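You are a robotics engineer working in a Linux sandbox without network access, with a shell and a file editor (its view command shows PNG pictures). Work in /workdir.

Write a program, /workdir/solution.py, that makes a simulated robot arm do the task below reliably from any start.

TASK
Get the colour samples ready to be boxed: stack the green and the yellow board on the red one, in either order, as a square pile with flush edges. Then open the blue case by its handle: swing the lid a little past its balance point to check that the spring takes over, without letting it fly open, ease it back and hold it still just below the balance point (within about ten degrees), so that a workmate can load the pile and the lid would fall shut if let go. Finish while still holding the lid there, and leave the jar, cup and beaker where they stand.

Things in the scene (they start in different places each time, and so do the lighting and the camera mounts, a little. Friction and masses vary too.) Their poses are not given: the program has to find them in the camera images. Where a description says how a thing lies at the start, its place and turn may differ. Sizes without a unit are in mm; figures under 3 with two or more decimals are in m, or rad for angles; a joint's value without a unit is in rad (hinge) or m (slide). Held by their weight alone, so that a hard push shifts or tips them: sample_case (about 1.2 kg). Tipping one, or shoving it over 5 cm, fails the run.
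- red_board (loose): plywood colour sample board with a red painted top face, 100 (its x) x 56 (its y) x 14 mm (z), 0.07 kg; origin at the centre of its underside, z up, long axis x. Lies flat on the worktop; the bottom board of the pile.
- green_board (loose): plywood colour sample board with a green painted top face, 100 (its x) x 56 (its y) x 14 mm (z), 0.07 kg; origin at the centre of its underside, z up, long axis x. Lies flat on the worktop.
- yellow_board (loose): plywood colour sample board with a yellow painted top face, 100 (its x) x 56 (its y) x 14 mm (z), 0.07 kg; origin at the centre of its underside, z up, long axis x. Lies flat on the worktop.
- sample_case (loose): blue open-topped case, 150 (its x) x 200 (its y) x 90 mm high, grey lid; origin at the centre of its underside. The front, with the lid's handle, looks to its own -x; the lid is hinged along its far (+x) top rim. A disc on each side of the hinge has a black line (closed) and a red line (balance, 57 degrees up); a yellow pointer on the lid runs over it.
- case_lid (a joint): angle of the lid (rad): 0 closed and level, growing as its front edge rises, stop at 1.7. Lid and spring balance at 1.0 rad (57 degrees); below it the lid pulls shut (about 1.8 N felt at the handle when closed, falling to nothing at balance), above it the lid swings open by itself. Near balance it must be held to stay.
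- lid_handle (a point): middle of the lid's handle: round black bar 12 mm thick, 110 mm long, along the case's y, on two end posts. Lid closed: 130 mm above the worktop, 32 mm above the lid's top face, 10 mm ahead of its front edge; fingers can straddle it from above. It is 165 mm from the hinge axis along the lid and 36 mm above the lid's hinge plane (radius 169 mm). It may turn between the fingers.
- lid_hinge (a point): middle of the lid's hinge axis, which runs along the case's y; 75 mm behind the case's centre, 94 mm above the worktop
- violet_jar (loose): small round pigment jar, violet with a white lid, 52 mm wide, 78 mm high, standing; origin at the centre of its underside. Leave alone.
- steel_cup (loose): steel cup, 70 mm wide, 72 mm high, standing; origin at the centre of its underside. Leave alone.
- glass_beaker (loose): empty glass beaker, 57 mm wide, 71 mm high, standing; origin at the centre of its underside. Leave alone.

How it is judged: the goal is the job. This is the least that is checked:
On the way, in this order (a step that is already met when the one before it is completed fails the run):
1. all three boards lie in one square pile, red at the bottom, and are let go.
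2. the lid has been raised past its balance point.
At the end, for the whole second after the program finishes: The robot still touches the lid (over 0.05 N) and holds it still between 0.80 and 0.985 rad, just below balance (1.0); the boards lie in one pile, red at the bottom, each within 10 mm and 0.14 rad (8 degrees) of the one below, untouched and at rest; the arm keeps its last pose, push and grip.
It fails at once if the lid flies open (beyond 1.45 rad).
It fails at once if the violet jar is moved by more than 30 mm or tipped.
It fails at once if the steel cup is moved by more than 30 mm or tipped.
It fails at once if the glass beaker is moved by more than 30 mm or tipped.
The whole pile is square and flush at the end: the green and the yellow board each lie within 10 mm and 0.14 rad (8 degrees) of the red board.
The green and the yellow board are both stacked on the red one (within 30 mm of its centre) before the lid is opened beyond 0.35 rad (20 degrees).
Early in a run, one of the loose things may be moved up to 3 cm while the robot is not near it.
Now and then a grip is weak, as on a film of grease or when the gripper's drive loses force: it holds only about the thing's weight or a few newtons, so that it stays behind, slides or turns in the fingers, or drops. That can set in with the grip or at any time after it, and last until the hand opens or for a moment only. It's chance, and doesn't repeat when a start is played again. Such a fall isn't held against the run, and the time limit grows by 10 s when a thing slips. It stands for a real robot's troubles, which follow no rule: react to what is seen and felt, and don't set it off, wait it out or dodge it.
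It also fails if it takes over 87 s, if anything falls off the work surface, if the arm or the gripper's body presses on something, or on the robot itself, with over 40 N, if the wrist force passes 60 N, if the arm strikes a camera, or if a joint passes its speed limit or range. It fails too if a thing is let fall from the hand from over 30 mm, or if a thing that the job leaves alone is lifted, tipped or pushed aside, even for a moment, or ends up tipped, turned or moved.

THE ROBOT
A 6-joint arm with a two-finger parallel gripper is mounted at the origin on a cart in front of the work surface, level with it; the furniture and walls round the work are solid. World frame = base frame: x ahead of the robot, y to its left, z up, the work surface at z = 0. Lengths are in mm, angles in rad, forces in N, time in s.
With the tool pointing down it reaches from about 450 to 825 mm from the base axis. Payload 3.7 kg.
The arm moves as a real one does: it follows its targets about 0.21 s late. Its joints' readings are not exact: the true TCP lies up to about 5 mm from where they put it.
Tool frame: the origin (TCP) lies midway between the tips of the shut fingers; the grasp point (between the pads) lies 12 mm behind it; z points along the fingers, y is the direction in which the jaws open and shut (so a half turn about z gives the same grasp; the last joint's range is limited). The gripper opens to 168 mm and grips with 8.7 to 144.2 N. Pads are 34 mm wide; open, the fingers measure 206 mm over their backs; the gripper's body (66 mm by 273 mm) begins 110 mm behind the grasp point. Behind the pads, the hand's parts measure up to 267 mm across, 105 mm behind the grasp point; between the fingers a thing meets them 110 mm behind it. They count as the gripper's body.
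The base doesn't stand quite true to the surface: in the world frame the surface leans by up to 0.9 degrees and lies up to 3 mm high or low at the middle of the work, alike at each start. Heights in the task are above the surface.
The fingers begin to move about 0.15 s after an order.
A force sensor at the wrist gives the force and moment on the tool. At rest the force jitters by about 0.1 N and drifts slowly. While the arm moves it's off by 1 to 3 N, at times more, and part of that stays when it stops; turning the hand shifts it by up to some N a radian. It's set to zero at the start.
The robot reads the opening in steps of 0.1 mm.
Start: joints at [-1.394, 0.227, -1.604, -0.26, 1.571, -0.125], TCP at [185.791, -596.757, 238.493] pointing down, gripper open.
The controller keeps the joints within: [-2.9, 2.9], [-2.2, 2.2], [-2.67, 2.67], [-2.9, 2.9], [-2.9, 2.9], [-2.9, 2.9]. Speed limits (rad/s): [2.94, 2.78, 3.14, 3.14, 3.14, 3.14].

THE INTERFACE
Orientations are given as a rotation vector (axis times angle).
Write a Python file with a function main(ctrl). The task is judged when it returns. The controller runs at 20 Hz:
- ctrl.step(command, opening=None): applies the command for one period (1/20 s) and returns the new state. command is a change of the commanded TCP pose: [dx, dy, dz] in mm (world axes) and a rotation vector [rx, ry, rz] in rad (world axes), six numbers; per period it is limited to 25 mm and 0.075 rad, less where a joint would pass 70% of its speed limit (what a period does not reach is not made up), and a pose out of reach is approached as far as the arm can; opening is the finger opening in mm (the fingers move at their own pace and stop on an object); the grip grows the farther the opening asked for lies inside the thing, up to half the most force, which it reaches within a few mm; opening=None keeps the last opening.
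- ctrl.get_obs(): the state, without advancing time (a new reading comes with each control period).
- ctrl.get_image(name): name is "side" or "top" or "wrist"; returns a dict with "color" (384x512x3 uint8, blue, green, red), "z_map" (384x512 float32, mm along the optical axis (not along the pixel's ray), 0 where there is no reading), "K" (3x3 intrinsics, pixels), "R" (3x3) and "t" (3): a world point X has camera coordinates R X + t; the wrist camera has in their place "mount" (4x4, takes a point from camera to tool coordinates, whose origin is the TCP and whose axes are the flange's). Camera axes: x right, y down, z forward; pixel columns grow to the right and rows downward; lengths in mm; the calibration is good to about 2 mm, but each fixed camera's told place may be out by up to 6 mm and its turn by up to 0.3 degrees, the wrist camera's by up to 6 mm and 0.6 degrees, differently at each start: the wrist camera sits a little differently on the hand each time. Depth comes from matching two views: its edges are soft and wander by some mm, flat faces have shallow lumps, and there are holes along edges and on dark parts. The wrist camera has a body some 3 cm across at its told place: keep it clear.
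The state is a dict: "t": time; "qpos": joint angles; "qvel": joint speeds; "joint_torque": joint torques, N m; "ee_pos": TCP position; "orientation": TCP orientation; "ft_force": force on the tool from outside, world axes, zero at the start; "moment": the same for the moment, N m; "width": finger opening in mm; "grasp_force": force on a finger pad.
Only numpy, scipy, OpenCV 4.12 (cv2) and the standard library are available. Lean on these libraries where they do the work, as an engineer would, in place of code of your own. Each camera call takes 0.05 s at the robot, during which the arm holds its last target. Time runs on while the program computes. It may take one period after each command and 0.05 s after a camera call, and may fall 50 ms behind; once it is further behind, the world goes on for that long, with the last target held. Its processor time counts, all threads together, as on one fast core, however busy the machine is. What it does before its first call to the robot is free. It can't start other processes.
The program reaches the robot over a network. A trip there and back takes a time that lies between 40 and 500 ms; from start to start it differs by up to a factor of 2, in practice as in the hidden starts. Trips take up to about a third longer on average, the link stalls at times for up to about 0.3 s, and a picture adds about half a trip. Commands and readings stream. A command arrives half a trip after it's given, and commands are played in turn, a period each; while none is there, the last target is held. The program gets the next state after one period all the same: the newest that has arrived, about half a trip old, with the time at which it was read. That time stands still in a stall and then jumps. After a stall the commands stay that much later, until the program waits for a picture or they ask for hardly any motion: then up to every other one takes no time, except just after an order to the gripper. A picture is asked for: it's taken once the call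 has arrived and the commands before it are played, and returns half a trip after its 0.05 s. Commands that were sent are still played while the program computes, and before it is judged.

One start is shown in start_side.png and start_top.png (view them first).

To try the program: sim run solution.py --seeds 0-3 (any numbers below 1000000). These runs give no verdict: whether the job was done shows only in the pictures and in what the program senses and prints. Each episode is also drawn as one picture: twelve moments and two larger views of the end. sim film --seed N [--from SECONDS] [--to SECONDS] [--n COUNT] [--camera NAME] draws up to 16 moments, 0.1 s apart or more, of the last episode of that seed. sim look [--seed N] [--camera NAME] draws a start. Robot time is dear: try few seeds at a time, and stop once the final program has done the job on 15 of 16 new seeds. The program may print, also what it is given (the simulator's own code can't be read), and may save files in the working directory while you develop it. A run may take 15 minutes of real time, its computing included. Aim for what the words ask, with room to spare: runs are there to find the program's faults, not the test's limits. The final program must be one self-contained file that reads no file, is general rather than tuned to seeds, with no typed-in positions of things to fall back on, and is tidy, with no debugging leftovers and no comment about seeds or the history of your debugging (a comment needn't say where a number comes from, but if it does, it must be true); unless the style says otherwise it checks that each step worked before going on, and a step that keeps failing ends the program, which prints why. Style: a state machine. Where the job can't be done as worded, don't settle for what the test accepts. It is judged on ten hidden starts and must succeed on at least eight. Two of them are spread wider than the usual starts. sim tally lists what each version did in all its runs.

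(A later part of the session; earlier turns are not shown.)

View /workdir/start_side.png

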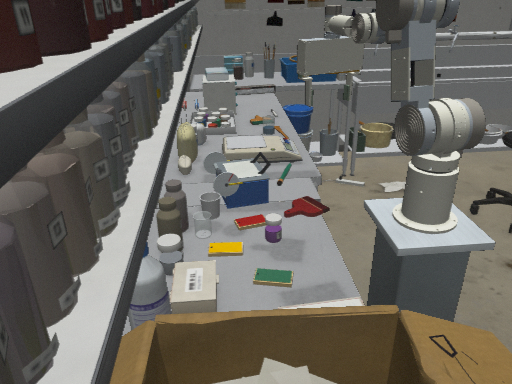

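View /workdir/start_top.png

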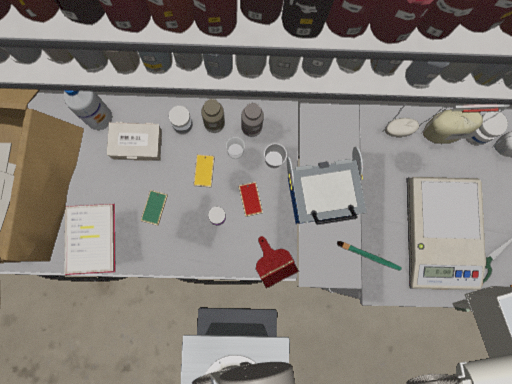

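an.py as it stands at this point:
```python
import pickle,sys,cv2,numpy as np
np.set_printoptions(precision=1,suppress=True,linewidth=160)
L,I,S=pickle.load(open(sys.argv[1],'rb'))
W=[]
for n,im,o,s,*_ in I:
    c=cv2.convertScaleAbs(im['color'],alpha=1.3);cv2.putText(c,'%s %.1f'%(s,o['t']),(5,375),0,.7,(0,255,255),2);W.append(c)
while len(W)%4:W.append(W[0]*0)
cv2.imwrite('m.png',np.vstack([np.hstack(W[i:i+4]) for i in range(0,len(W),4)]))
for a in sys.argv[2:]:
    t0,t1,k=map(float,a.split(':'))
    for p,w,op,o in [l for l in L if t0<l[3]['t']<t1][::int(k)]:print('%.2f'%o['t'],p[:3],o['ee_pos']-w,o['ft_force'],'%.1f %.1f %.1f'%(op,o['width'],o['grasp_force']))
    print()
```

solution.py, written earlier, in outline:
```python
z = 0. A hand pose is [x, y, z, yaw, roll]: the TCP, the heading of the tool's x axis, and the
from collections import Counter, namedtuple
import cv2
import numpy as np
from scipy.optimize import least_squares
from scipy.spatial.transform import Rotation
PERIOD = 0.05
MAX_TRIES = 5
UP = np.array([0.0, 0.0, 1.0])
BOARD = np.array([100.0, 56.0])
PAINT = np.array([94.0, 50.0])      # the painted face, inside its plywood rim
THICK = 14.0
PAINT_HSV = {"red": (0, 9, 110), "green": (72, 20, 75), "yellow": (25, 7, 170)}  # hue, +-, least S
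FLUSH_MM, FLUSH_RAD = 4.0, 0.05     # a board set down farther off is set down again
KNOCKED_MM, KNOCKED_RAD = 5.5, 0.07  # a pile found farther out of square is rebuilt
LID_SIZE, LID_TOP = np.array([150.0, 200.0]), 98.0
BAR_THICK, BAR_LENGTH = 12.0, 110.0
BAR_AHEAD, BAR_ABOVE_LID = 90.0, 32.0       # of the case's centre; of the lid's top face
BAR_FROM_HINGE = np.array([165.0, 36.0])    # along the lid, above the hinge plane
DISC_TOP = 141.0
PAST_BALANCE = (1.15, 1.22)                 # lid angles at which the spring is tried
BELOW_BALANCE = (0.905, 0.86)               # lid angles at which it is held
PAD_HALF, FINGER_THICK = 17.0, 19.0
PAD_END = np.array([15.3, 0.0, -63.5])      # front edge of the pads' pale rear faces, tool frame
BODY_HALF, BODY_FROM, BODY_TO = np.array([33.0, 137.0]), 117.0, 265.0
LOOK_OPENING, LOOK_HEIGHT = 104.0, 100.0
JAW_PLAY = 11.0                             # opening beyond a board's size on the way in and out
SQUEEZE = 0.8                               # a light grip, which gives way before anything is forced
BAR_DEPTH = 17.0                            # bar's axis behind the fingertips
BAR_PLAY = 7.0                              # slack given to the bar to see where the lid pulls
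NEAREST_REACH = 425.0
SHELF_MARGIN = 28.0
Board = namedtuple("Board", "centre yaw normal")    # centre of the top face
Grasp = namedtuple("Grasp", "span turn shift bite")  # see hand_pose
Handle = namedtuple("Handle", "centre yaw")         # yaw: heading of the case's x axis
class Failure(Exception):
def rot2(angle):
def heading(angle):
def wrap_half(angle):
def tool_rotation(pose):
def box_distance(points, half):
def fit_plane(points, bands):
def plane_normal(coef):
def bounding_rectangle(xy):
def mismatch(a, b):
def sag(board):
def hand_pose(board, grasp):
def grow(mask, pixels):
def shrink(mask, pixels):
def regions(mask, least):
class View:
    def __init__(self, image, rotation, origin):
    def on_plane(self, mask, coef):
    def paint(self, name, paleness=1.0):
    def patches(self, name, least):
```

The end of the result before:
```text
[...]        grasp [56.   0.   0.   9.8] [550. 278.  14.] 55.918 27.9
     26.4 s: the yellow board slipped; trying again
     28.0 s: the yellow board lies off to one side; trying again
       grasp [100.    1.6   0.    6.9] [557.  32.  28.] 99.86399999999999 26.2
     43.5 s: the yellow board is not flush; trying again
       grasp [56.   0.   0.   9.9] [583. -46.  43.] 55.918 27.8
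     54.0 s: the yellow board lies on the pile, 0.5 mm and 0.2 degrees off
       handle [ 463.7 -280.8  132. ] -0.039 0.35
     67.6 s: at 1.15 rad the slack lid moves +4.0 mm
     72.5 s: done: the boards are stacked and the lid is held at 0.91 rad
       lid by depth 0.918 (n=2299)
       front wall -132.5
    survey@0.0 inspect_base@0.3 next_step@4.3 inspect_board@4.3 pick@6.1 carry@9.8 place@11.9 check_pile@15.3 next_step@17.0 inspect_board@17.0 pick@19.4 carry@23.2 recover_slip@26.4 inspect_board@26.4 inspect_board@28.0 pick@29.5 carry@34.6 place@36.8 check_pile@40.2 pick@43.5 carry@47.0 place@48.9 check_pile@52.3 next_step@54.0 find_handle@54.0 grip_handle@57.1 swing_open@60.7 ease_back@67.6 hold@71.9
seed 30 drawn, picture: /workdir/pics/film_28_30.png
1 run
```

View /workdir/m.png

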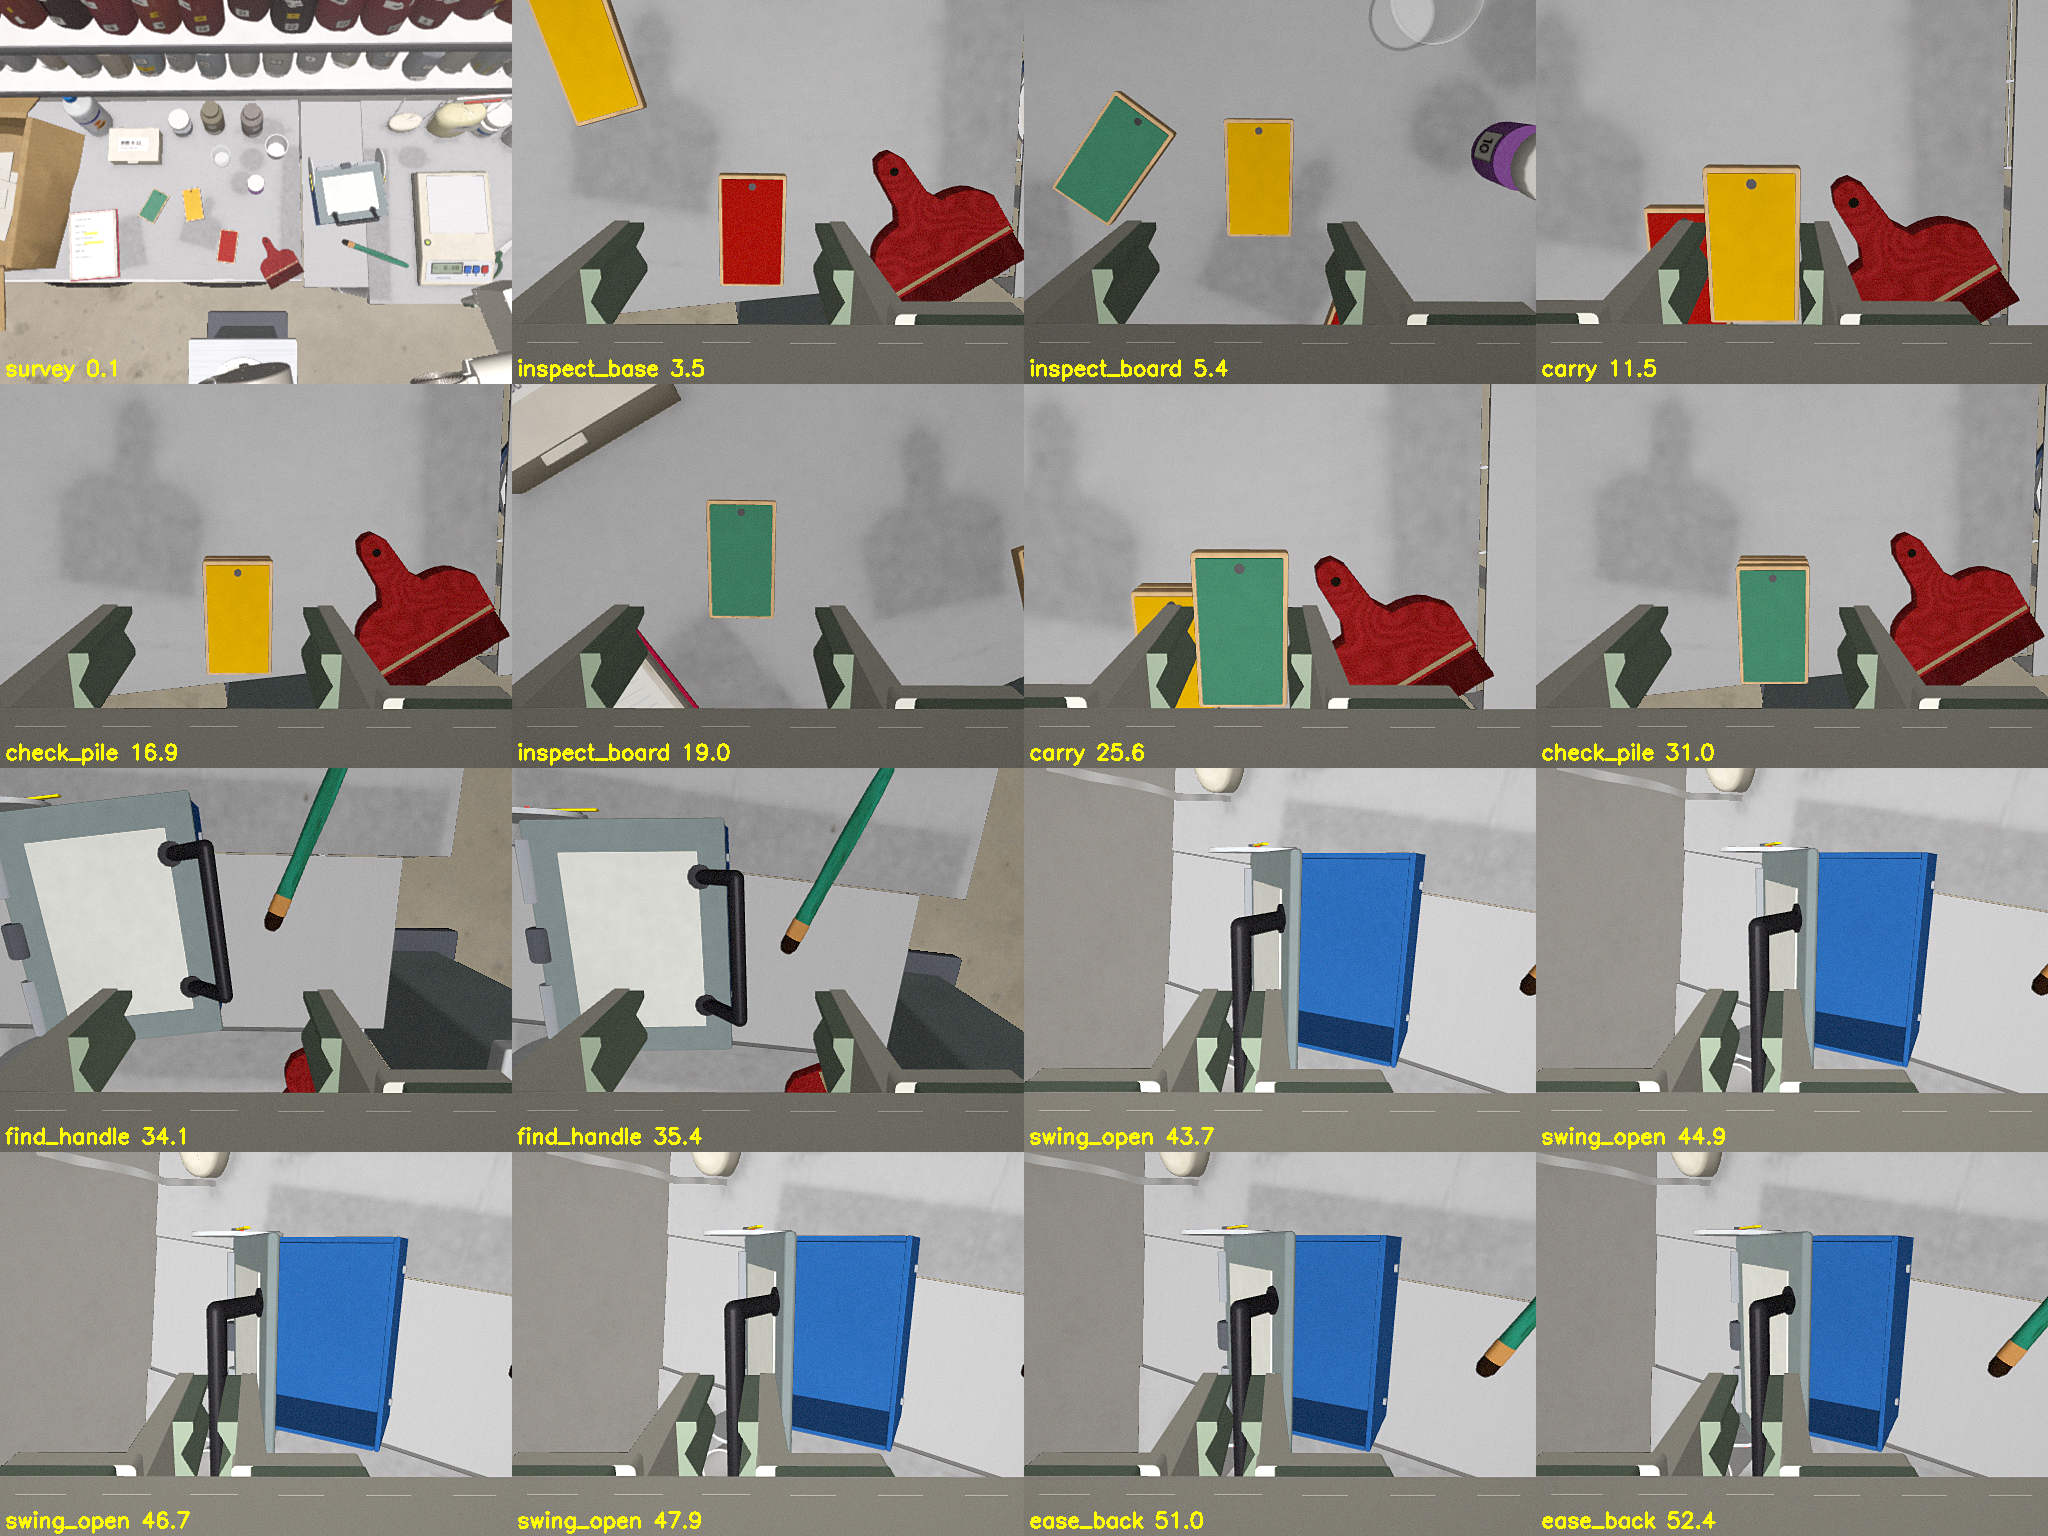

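```bash
cd /workdir; python3 an.py d/a.pk 27:29.3:2 38.8:44:2 44:53:8; sim film --seed 26 --from 38.5 --to 44 --n 12 --camera top; python3 an.py d/run_845245.pk
```

View /workdir/m.png

```text
27.06 [397.5  45.7  45.5] [-0.6 -1.1 -0.1] [-0.4  0.  -1.2] 55.2 55.8 26.9
27.15 [397.5  45.7  45.5] [-0.1 -0.9  0.2] [-0.   0.  -0.6] 55.2 55.8 26.9
27.25 [397.5  45.7  45.5] [ 0.  -0.7  0.4] [-0.   0.  -0.4] 55.2 55.8 26.9
27.36 [397.5  45.7  45.1] [ 0.  -0.6  0.8] [-0.1  0.2 -0.6] 55.2 55.8 26.9
27.46 [397.5  45.7  44. ] [ 0.  -0.5  1.9] [-0.2  0.1 -0.7] 60.2 55.8 26.9
27.56 [397.5  45.7  42.4] [ 0.4 -0.5  3.8] [-0.1  0.3 -0.4] 60.2 55.8 26.9
27.64 [397.5  45.7  40.5] [ 0.7 -0.6  5.5] [ 0.  -0.1  0.5] 60.2 56.4 0.0
27.75 [397.5  45.7  38.5] [ 0.6 -0.6  6. ] [-0.   0.4  0.1] 55.2 59.9 0.0
27.86 [397.5  45.7  36.6] [ 0.2 -0.5  5.7] [ 0.4  0.2 -0.3] 55.2 60.2 0.0
27.96 [397.5  45.7  35. ] [ 0.  -0.5  5.2] [ 0.  -0.1  0. ] 55.2 60.2 0.0
28.06 [397.5  45.7  33.9] [-0.1 -0.5  4.3] [ 0.3 -0.9  0.8] 55.2 56.4 0.1
28.13 [397.5  45.7  33.5] [ 0.8 -0.5  4.1] [-8.5  0.3 26.5] 55.2 55.6 18.5
28.26 [397.5  45.7  38.2] [ 2.2 -0.6 -1.1] [-6.7 -0.2 27. ] 55.2 55.6 21.7
28.36 [397.5  45.7  38.2] [ 2.3 -0.6 -1.4] [ 7.  -1.  16.6] 55.2 55.8 21.8
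28.43 [397.5  45.7  38.2] [ 0.9 -0.4 -1.3] [0.5 0.  1.8] 55.2 55.8 21.8
28.55 [397.5  45.7  38.2] [-0.1 -0.3 -0.5] [-0.   0.2 -0.4] 55.2 55.8 21.8
28.66 [397.5  45.7  38.2] [-0.3 -0.3 -0.1] [ 0.2  0.3 -0.6] 55.2 55.8 21.8
28.74 [397.5  45.7  38.2] [-0.5 -0.3 -0.1] [ 0.1  0.3 -0.6] 67.0 55.8 21.8
28.84 [397.5  45.7  38.2] [-0.6 -0.3 -0.1] [ 0.1  0.2 -0.7] 67.0 55.8 21.8
28.96 [397.5  45.7  38.2] [-0.6 -0.3 -0. ] [ 0.1  0.2 -0.8] 67.0 55.8 21.8
29.06 [397.5  45.7  38.2] [-0.3 -0.3  0.2] [ 0.1  0.1 -0.1] 67.0 62.8 0.0
29.16 [397.5  45.7  38.2] [-0.1 -0.3  0.4] [ 0.2  0.3 -0.1] 67.0 66.4 0.0
29.23 [397.5  45.7  39.6] [-0.  -0.3 -1. ] [-0.   0.  -0.1] 67.0 66.9 0.0

38.83 [ 485.5 -327.5  117.3] [-0.3 -0.8  0.5] [-2.7 -0.6  0.9] 11.2 11.7 17.6
38.92 [ 485.5 -327.5  117.3] [-0.3 -0.8  0.5] [-2.6 -0.6  0.9] 11.2 11.7 17.6
39.03 [ 485.6 -327.5  117.6] [-0.4 -0.8  0.2] [-2.5 -0.5  0.8] 11.2 11.7 17.6
39.13 [ 485.8 -327.5  118.5] [-0.6 -0.8 -0.7] [-2.6 -0.6  0.9] 16.2 11.7 17.6
39.23 [ 486.3 -327.4  120. ] [-1.1 -0.8 -2.3] [-2.1 -1.2  1.2] 16.2 11.7 17.6
39.33 [ 486.9 -327.3  122. ] [-1.5 -0.6 -4.1] [-1.1 -2.3 -0.9] 16.2 11.7 17.7
39.42 [ 487.6 -327.3  124.5] [-1.3  0.3 -5.7] [-0.3  0.3 -0.2] 16.2 15.2 0.0
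39.53 [ 488.6 -327.1  127.5] [-1.7  0.  -6.3] [-0.3  0.1 -0.5] 16.2 16.1 0.0
39.63 [ 489.8 -327.   130.9] [-2.2 -0.3 -7.2] [-0.3  0.4 -0.7] 16.2 16.2 0.0
39.73 [ 491.2 -326.8  134.7] [-3.4 -0.6 -8.7] [-2.4  0.2 -1.9] 16.2 16.2 0.9
39.83 [ 492.9 -326.6  138.8] [-4.2 -0.8 -9.9] [-2.5  0.3 -1.8] 16.2 16.2 1.2
39.93 [ 494.8 -326.4  143.3] [ -4.5  -0.9 -10.3] [-2.4  0.3 -1.3] 16.2 16.2 1.2
40.03 [ 497.  -326.1  148. ] [ -5.1  -1.  -11. ] [-2.1  0.  -1.1] 16.2 16.2 1.2
40.12 [ 499.5 -325.8  153. ] [ -5.8  -1.1 -12. ] [-2.3 -0.1 -1.3] 16.2 16.2 1.2
40.23 [ 502.2 -325.4  158.2] [ -6.4  -1.1 -12.2] [-2.7 -0.7 -1.2] 16.2 16.2 1.2
40.32 [ 505.3 -325.1  163.5] [ -7.5  -1.2 -13.5] [-2.1 -0.4 -0.9] 16.2 16.2 1.2
40.43 [ 508.7 -324.7  168.8] [ -7.8  -1.3 -13. ] [-2.5 -0.1 -1.2] 11.2 16.2 1.3
40.52 [ 512.4 -324.2  174.3] [ -9.1  -1.4 -14.2] [-2.5 -0.1 -1.6] 11.2 16.2 1.3
40.63 [ 516.4 -323.7  179.7] [ -9.5  -1.6 -13.5] [-1.8 -0.9 -1.9] 11.2 14.0 0.9
40.73 [ 520.6 -323.2  185.1] [-10.1  -1.5 -13.5] [-2.7 -0.3 -1.6] 11.2 11.7 13.9
40.83 [ 525.2 -322.6  190.4] [-11.4  -1.6 -14.1] [-2.4 -0.7 -1.6] 11.2 11.5 17.7
40.93 [ 530.  -322.   195.7] [-11.7  -1.6 -13.5] [-1.6 -0.5 -1.9] 11.2 11.5 17.7
41.03 [ 535.  -321.4  200.7] [-12.3  -1.8 -13.1] [-2.7  0.  -1.5] 11.2 11.5 17.8
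41.13 [ 540.2 -320.8  205.6] [-12.8  -1.9 -12.6] [-1.9 -0.3 -2.3] 11.2 11.5 17.7
41.23 [ 545.6 -320.1  210.3] [-13.3  -2.  -12.1] [-1.9  0.1 -1.9] 11.2 11.5 17.5
41.33 [ 551.1 -319.4  214.7] [-13.7  -2.1 -11.6] [-1.9  0.3 -2. ] 11.2 11.5 16.9
41.43 [ 556.7 -318.7  218.9] [-14.   -2.1 -10.8] [-2.7  0.9 -1.3] 11.2 11.5 15.8
41.52 [ 562.4 -318.   222.8] [-15.1  -2.3 -10.3] [-2.   0.5 -0.3] 11.2 11.5 14.6
41.63 [ 568.1 -317.3  226.4] [-14.2  -2.3  -8.6] [-2.5  0.2  0.2] 11.2 11.5 12.5
41.73 [ 573.7 -316.6  229.7] [-14.3  -2.3  -8.3] [-2.4  0.3  0.1] 11.2 11.4 10.5
41.83 [ 579.2 -315.9  232.7] [-14.1  -2.2  -7.8] [-2.8 -0.2  0.1] 11.2 11.4 8.4
41.92 [ 584.3 -315.3  235.3] [-14.6  -2.3  -7.5] [-2.3  0.2  0.4] 11.2 11.4 6.7
42.03 [ 589.3 -314.7  237.6] [-14.5  -2.3  -7.7] [-2.7 -0.4  0.3] 11.2 11.4 5.4
42.13 [ 594.1 -314.1  239.7] [-13.8  -2.5  -6.5] [-3.  -0.2  0.9] 11.2 11.2 3.9
42.23 [ 598.7 -313.5  241.4] [-12.7  -2.5  -4.7] [-3.5 -0.2  2.6] 11.2 11.2 2.9
42.33 [ 603. -313.  243.] [-11.6  -1.9  -3.5] [-2.7 -1.3  3.6] 11.2 11.2 2.1
42.40 [ 606.9 -312.5  244.2] [-12.   -1.8  -3.4] [-3.4 -0.8  4. ] 11.2 11.2 2.5
42.53 [ 610.5 -312.1  245.3] [-9.8 -1.5 -2.5] [-2.8 -0.5  4.5] 11.2 11.2 2.9
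42.63 [ 613.7 -311.7  246.2] [-9.3 -1.4 -2.2] [-3.4 -0.2  4.2] 11.2 11.2 3.4
42.73 [ 616.4 -311.3  246.9] [-9.5 -1.5 -2.2] [-3.4  0.1  4.3] 11.2 11.2 3.4
42.83 [ 618.7 -311.1  247.5] [-9.  -1.5 -1.7] [-4.   0.4  4.6] 11.2 11.2 3.9
42.93 [ 620.4 -310.8  247.9] [-7.4 -1.4 -1.1] [-2.7  0.2  4.9] 11.2 11.2 4.5
43.03 [ 621.6 -310.7  248.1] [-5.9 -1.3 -0.7] [-3.8 -0.3  4.8] 11.2 11.2 4.8
43.13 [ 622.2 -310.6  248.2] [-4.2 -1.  -0.3] [-3.6 -0.5  5.4] 11.2 11.2 5.0
43.23 [ 622.3 -310.6  248.3] [-2.3 -0.8  0.2] [-3.3 -0.2  5.2] 11.2 11.2 5.2
43.33 [ 622.3 -310.6  248.3] [-1.  -0.7  0.5] [-3.1 -0.3  5.6] 11.2 11.2 5.5
43.43 [ 622.3 -310.6  248.3] [-0.2 -0.6  0.7] [-3.3 -0.5  5.5] 11.2 11.2 5.7
43.75 [ 622.3 -310.6  248.3] [ 0.3 -0.5  0.9] [-3.3 -0.2  5.4] 19.0 11.2 5.8
43.84 [ 622.3 -310.6  248.3] [ 0.3 -0.5  0.9] [-3.2 -0.1  5.4] 19.0 11.2 5.8
43.93 [ 622.3 -310.6  248.3] [ 0.3 -0.5  0.9] [-3.3 -0.1  5.4] 19.0 11.2 5.8

44.05 [ 622.3 -310.6  248.3] [ 0.2 -0.2  0.3] [-1.8  0.7  0.3] 19.0 17.7 1.7
44.45 [ 622.3 -310.6  248.3] [ 0.1 -0.2  0.2] [-0.2 -0.2 -0.1] 19.0 19.0 0.2
45.07 [ 622.3 -310.6  248.3] [ 0.1 -0.2  0.3] [-0.1 -0.1 -0.5] 11.2 19.0 0.2
45.45 [ 622.3 -310.6  248.3] [ 0.  -0.3  0.3] [-0.3  0.2 -0.1] 11.2 11.4 8.8
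45.86 [ 627.4 -310.   249.2] [-5.  -0.9 -0.6] [-0.6  1.  -0.5] 11.2 11.4 8.8
46.27 [ 633.9 -309.2  250.3] [-2.7 -1.5  0.8] [-3.5 -0.3  6.1] 11.2 11.4 9.6
46.86 [ 633.9 -309.2  250.3] [ 0.1 -1.1  1.3] [-3.3 -0.1  5.6] 19.0 11.4 10.0
47.20 [ 633.9 -309.2  250.3] [ 0.1 -0.7  0.4] [-0.1 -0.1  0.1] 19.0 19.0 0.1
47.66 [ 633.9 -309.2  250.3] [ 0.1 -0.6  0.4] [ 0.  -0.1 -0.1] 19.0 19.0 0.1
48.27 [ 633.9 -309.2  250.3] [ 0.  -0.3  0.2] [-0.1  0.1  0.2] 11.2 11.7 11.4
48.65 [ 633.  -309.3  250.2] [ 0.9 -0.2  0.3] [-0.1  0.   0.3] 11.2 11.5 16.0
49.06 [ 624.2 -310.4  248.7] [6.5 1.1 0.4] [ 1.8 -1.  -1.8] 11.2 11.5 15.9
49.47 [ 610.  -312.1  245.2] [10.4  1.1  3.1] [ 2.3  0.1 -2.2] 11.2 11.5 15.9
49.87 [ 595.6 -313.9  240.2] [10.1  0.7  4.1] [ 2.1  0.9 -2.7] 11.2 11.5 14.4
50.25 [ 585.6 -315.1  235.9] [7.2 0.3 3.6] [ 1.8  0.8 -2.8] 11.2 11.5 11.9
50.67 [ 583.6 -315.4  234.9] [ 1.1 -0.4  1. ] [ 2.1  0.7 -3.2] 11.2 11.4 10.1
51.24 [ 583.6 -315.4  234.9] [ 0.1 -0.4  0.5] [ 2.1 -0.  -3.3] 19.0 11.4 10.0
51.63 [ 583.6 -315.4  234.9] [ 0.1 -0.6  0.8] [-0.4  0.3 -0.9] 19.0 18.8 0.3
52.06 [ 583.6 -315.4  234.9] [ 0.1 -0.6  0.8] [-0.4  0.3 -0.8] 19.0 19.0 0.3
52.64 [ 583.6 -315.4  234.9] [ 0.1 -0.7  0.9] [-2.4 -0.2  1.4] 11.2 15.6 0.9

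picture: /workdir/pics/part_0_26.png
```

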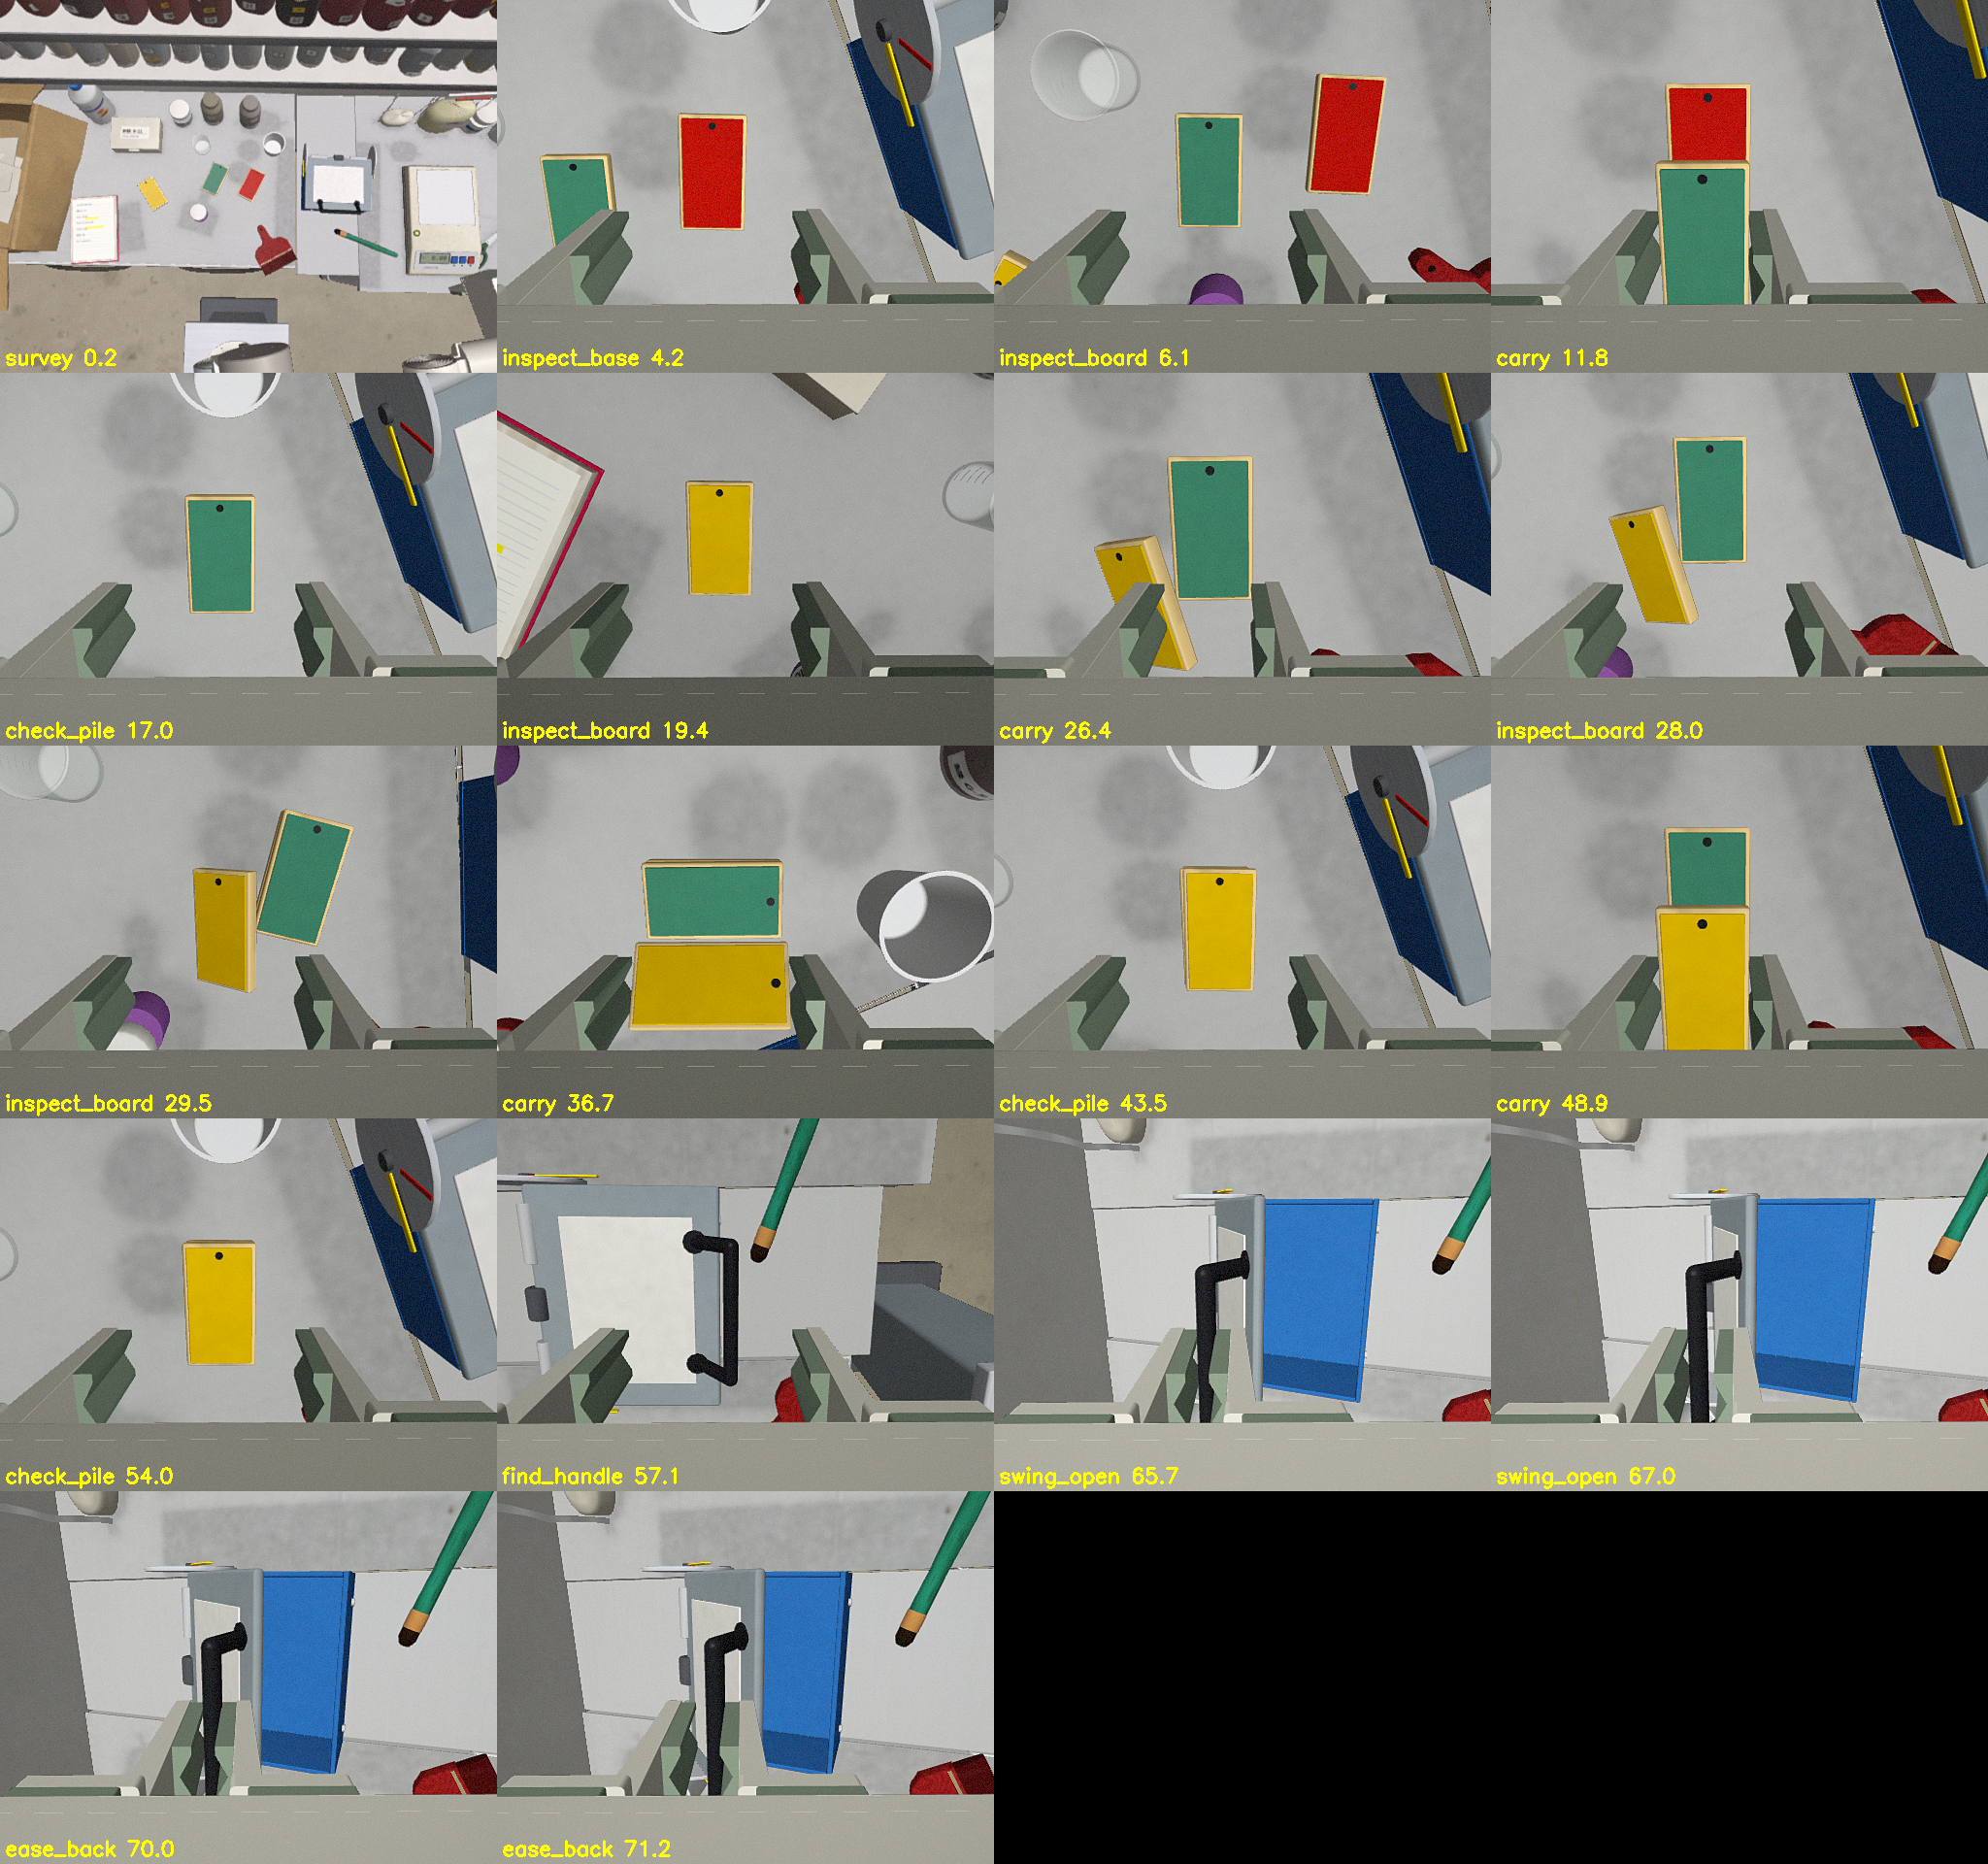

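```bash
cd /workdir; cat > t2.py <<'E'
import pickle,glob,cv2,numpy as np
from solution import *
for f in sorted(glob.glob('d/run*')):
    L,I,S=pickle.load(open(f,'rb'))
    def V(i):
        n,w,ob,s,(rv,o),e=i;b=Rotation.from_rotvec(rv).inv();Rt=b*Rotation.from_rotvec(ob['orientation']);p=b.apply(ob['ee_pos']-o)
        return View(w,Rt.as_matrix()@w['mount'][:3,:3],p+Rt.apply(w['mount'][:3,3]-e)),p,Rt
    i=[i for i in I if i[3]=='find_handle'][-1];v,p,Rt=V(i);yaw=np.arctan2(*Rt.as_matrix()[1::-1,0])+np.pi/2
    H=measure_handle(v,Handle(np.r_[p[:2]+25*heading(yaw-np.pi/2),130],yaw));out=[]
    for i in I:
        if i[3] not in('swing_open','ease_back'):continue
        v,p,Rt=V(i);blue=(abs(v.hsv[...,0].astype(int)-108)<10)&(v.hsv[...,1]>130)&(v.hsv[...,2]>20)
        r=regions(blue,500)[0];z0=H.centre[2]-130
        A=[(v.on_plane(r,(0,0,z0+z))[:,:2]-H.centre[:2])@rot2(H.yaw) for z in(0,90)]
        k=abs(A[1][:,1])<40;x=np.maximum(A[0][k,0],A[1][k,0]);out.append(round(np.sort(x)[20]-15,1))
    print(f,H.centre.round(),out,np.median(v.hsv[r],0),np.percentile(v.hsv[r],2,axis=0))
E
python3 t2.py
```

View /workdir/pics/part_0_26.png

```text
d/run_054471.pk [ 464. -281.  132.] [np.float64(41.0), np.float64(39.3), np.float64(23.4), np.float64(23.6)] [106. 189. 128.] [105. 179.  99.]
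d/run_3e2ad8.pk [ 463. -337.  130.] [np.float64(29.2), np.float64(29.1), np.float64(29.3), np.float64(29.1), np.float64(17.9), np.float64(18.1)] [107. 181. 113.] [106. 155.  81.]
d/run_4d8ad0.pk [ 486. -328.  134.] [np.float64(50.4), np.float64(50.4), np.float64(55.5), np.float64(55.4), np.float64(32.9), np.float64(33.0)] [106. 196. 139.] [106. 178.  70.]
d/run_514896.pk [ 489. -156.  133.] [np.float64(19.4), np.float64(19.3), np.float64(13.6), np.float64(13.7)] [106. 198. 156.] [105. 179.  75.]
d/run_684fbb.pk [ 486. -328.  134.] [np.float64(28.8), np.float64(28.8), np.float64(18.9), np.float64(19.0)] [106. 195. 141.] [106. 178.  71.]
d/run_845245.pk [ 464. -281.  132.] [np.float64(28.5), np.float64(28.4), np.float64(19.5), np.float64(19.5)] [106. 196. 142.] [105. 176.  63.]
d/run_8d5651.pk [ 513. -230.  134.] [np.float64(26.0), np.float64(25.9), np.float64(17.3), np.float64(17.4)] [106. 193. 147.] [105. 169.  60.]
d/run_d7e91f.pk [ 499. -197.  133.] [np.float64(16.4), np.float64(16.3), np.float64(10.5), np.float64(10.5)] [106. 195. 165.] [106. 179.  71.]
```

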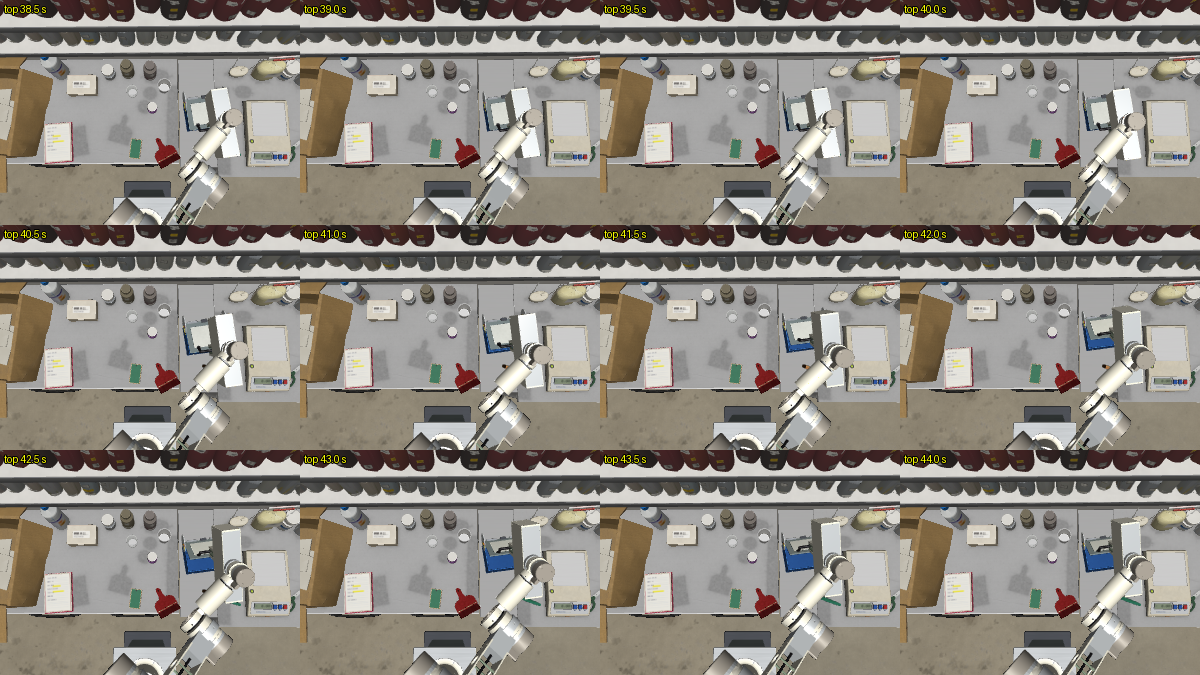

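```bash
cd /workdir; python3 -c "
import cv2,numpy as np
def c(f): return cv2.resize(cv2.imread('pics/'+f)[675+150:675+280,880:1030],None,fx=5,fy=5,interpolation=cv2.INTER_CUBIC)
import glob;print(glob.glob('pics/film_*_1.png'))
a,b=c('film_2_1.png'),c('film_14_1.png')
for y in range(0,650,50):a[y,::4]=b[y,::4]=(0,0,255)
cv2.imwrite('m.png',np.hstack([a,b]))"
```

View /workdir/m.png

```text
['pics/film_3_1.png', 'pics/film_2_1.png', 'pics/film_4_1.png', 'pics/film_12_1.png', 'pics/film_14_1.png']
```

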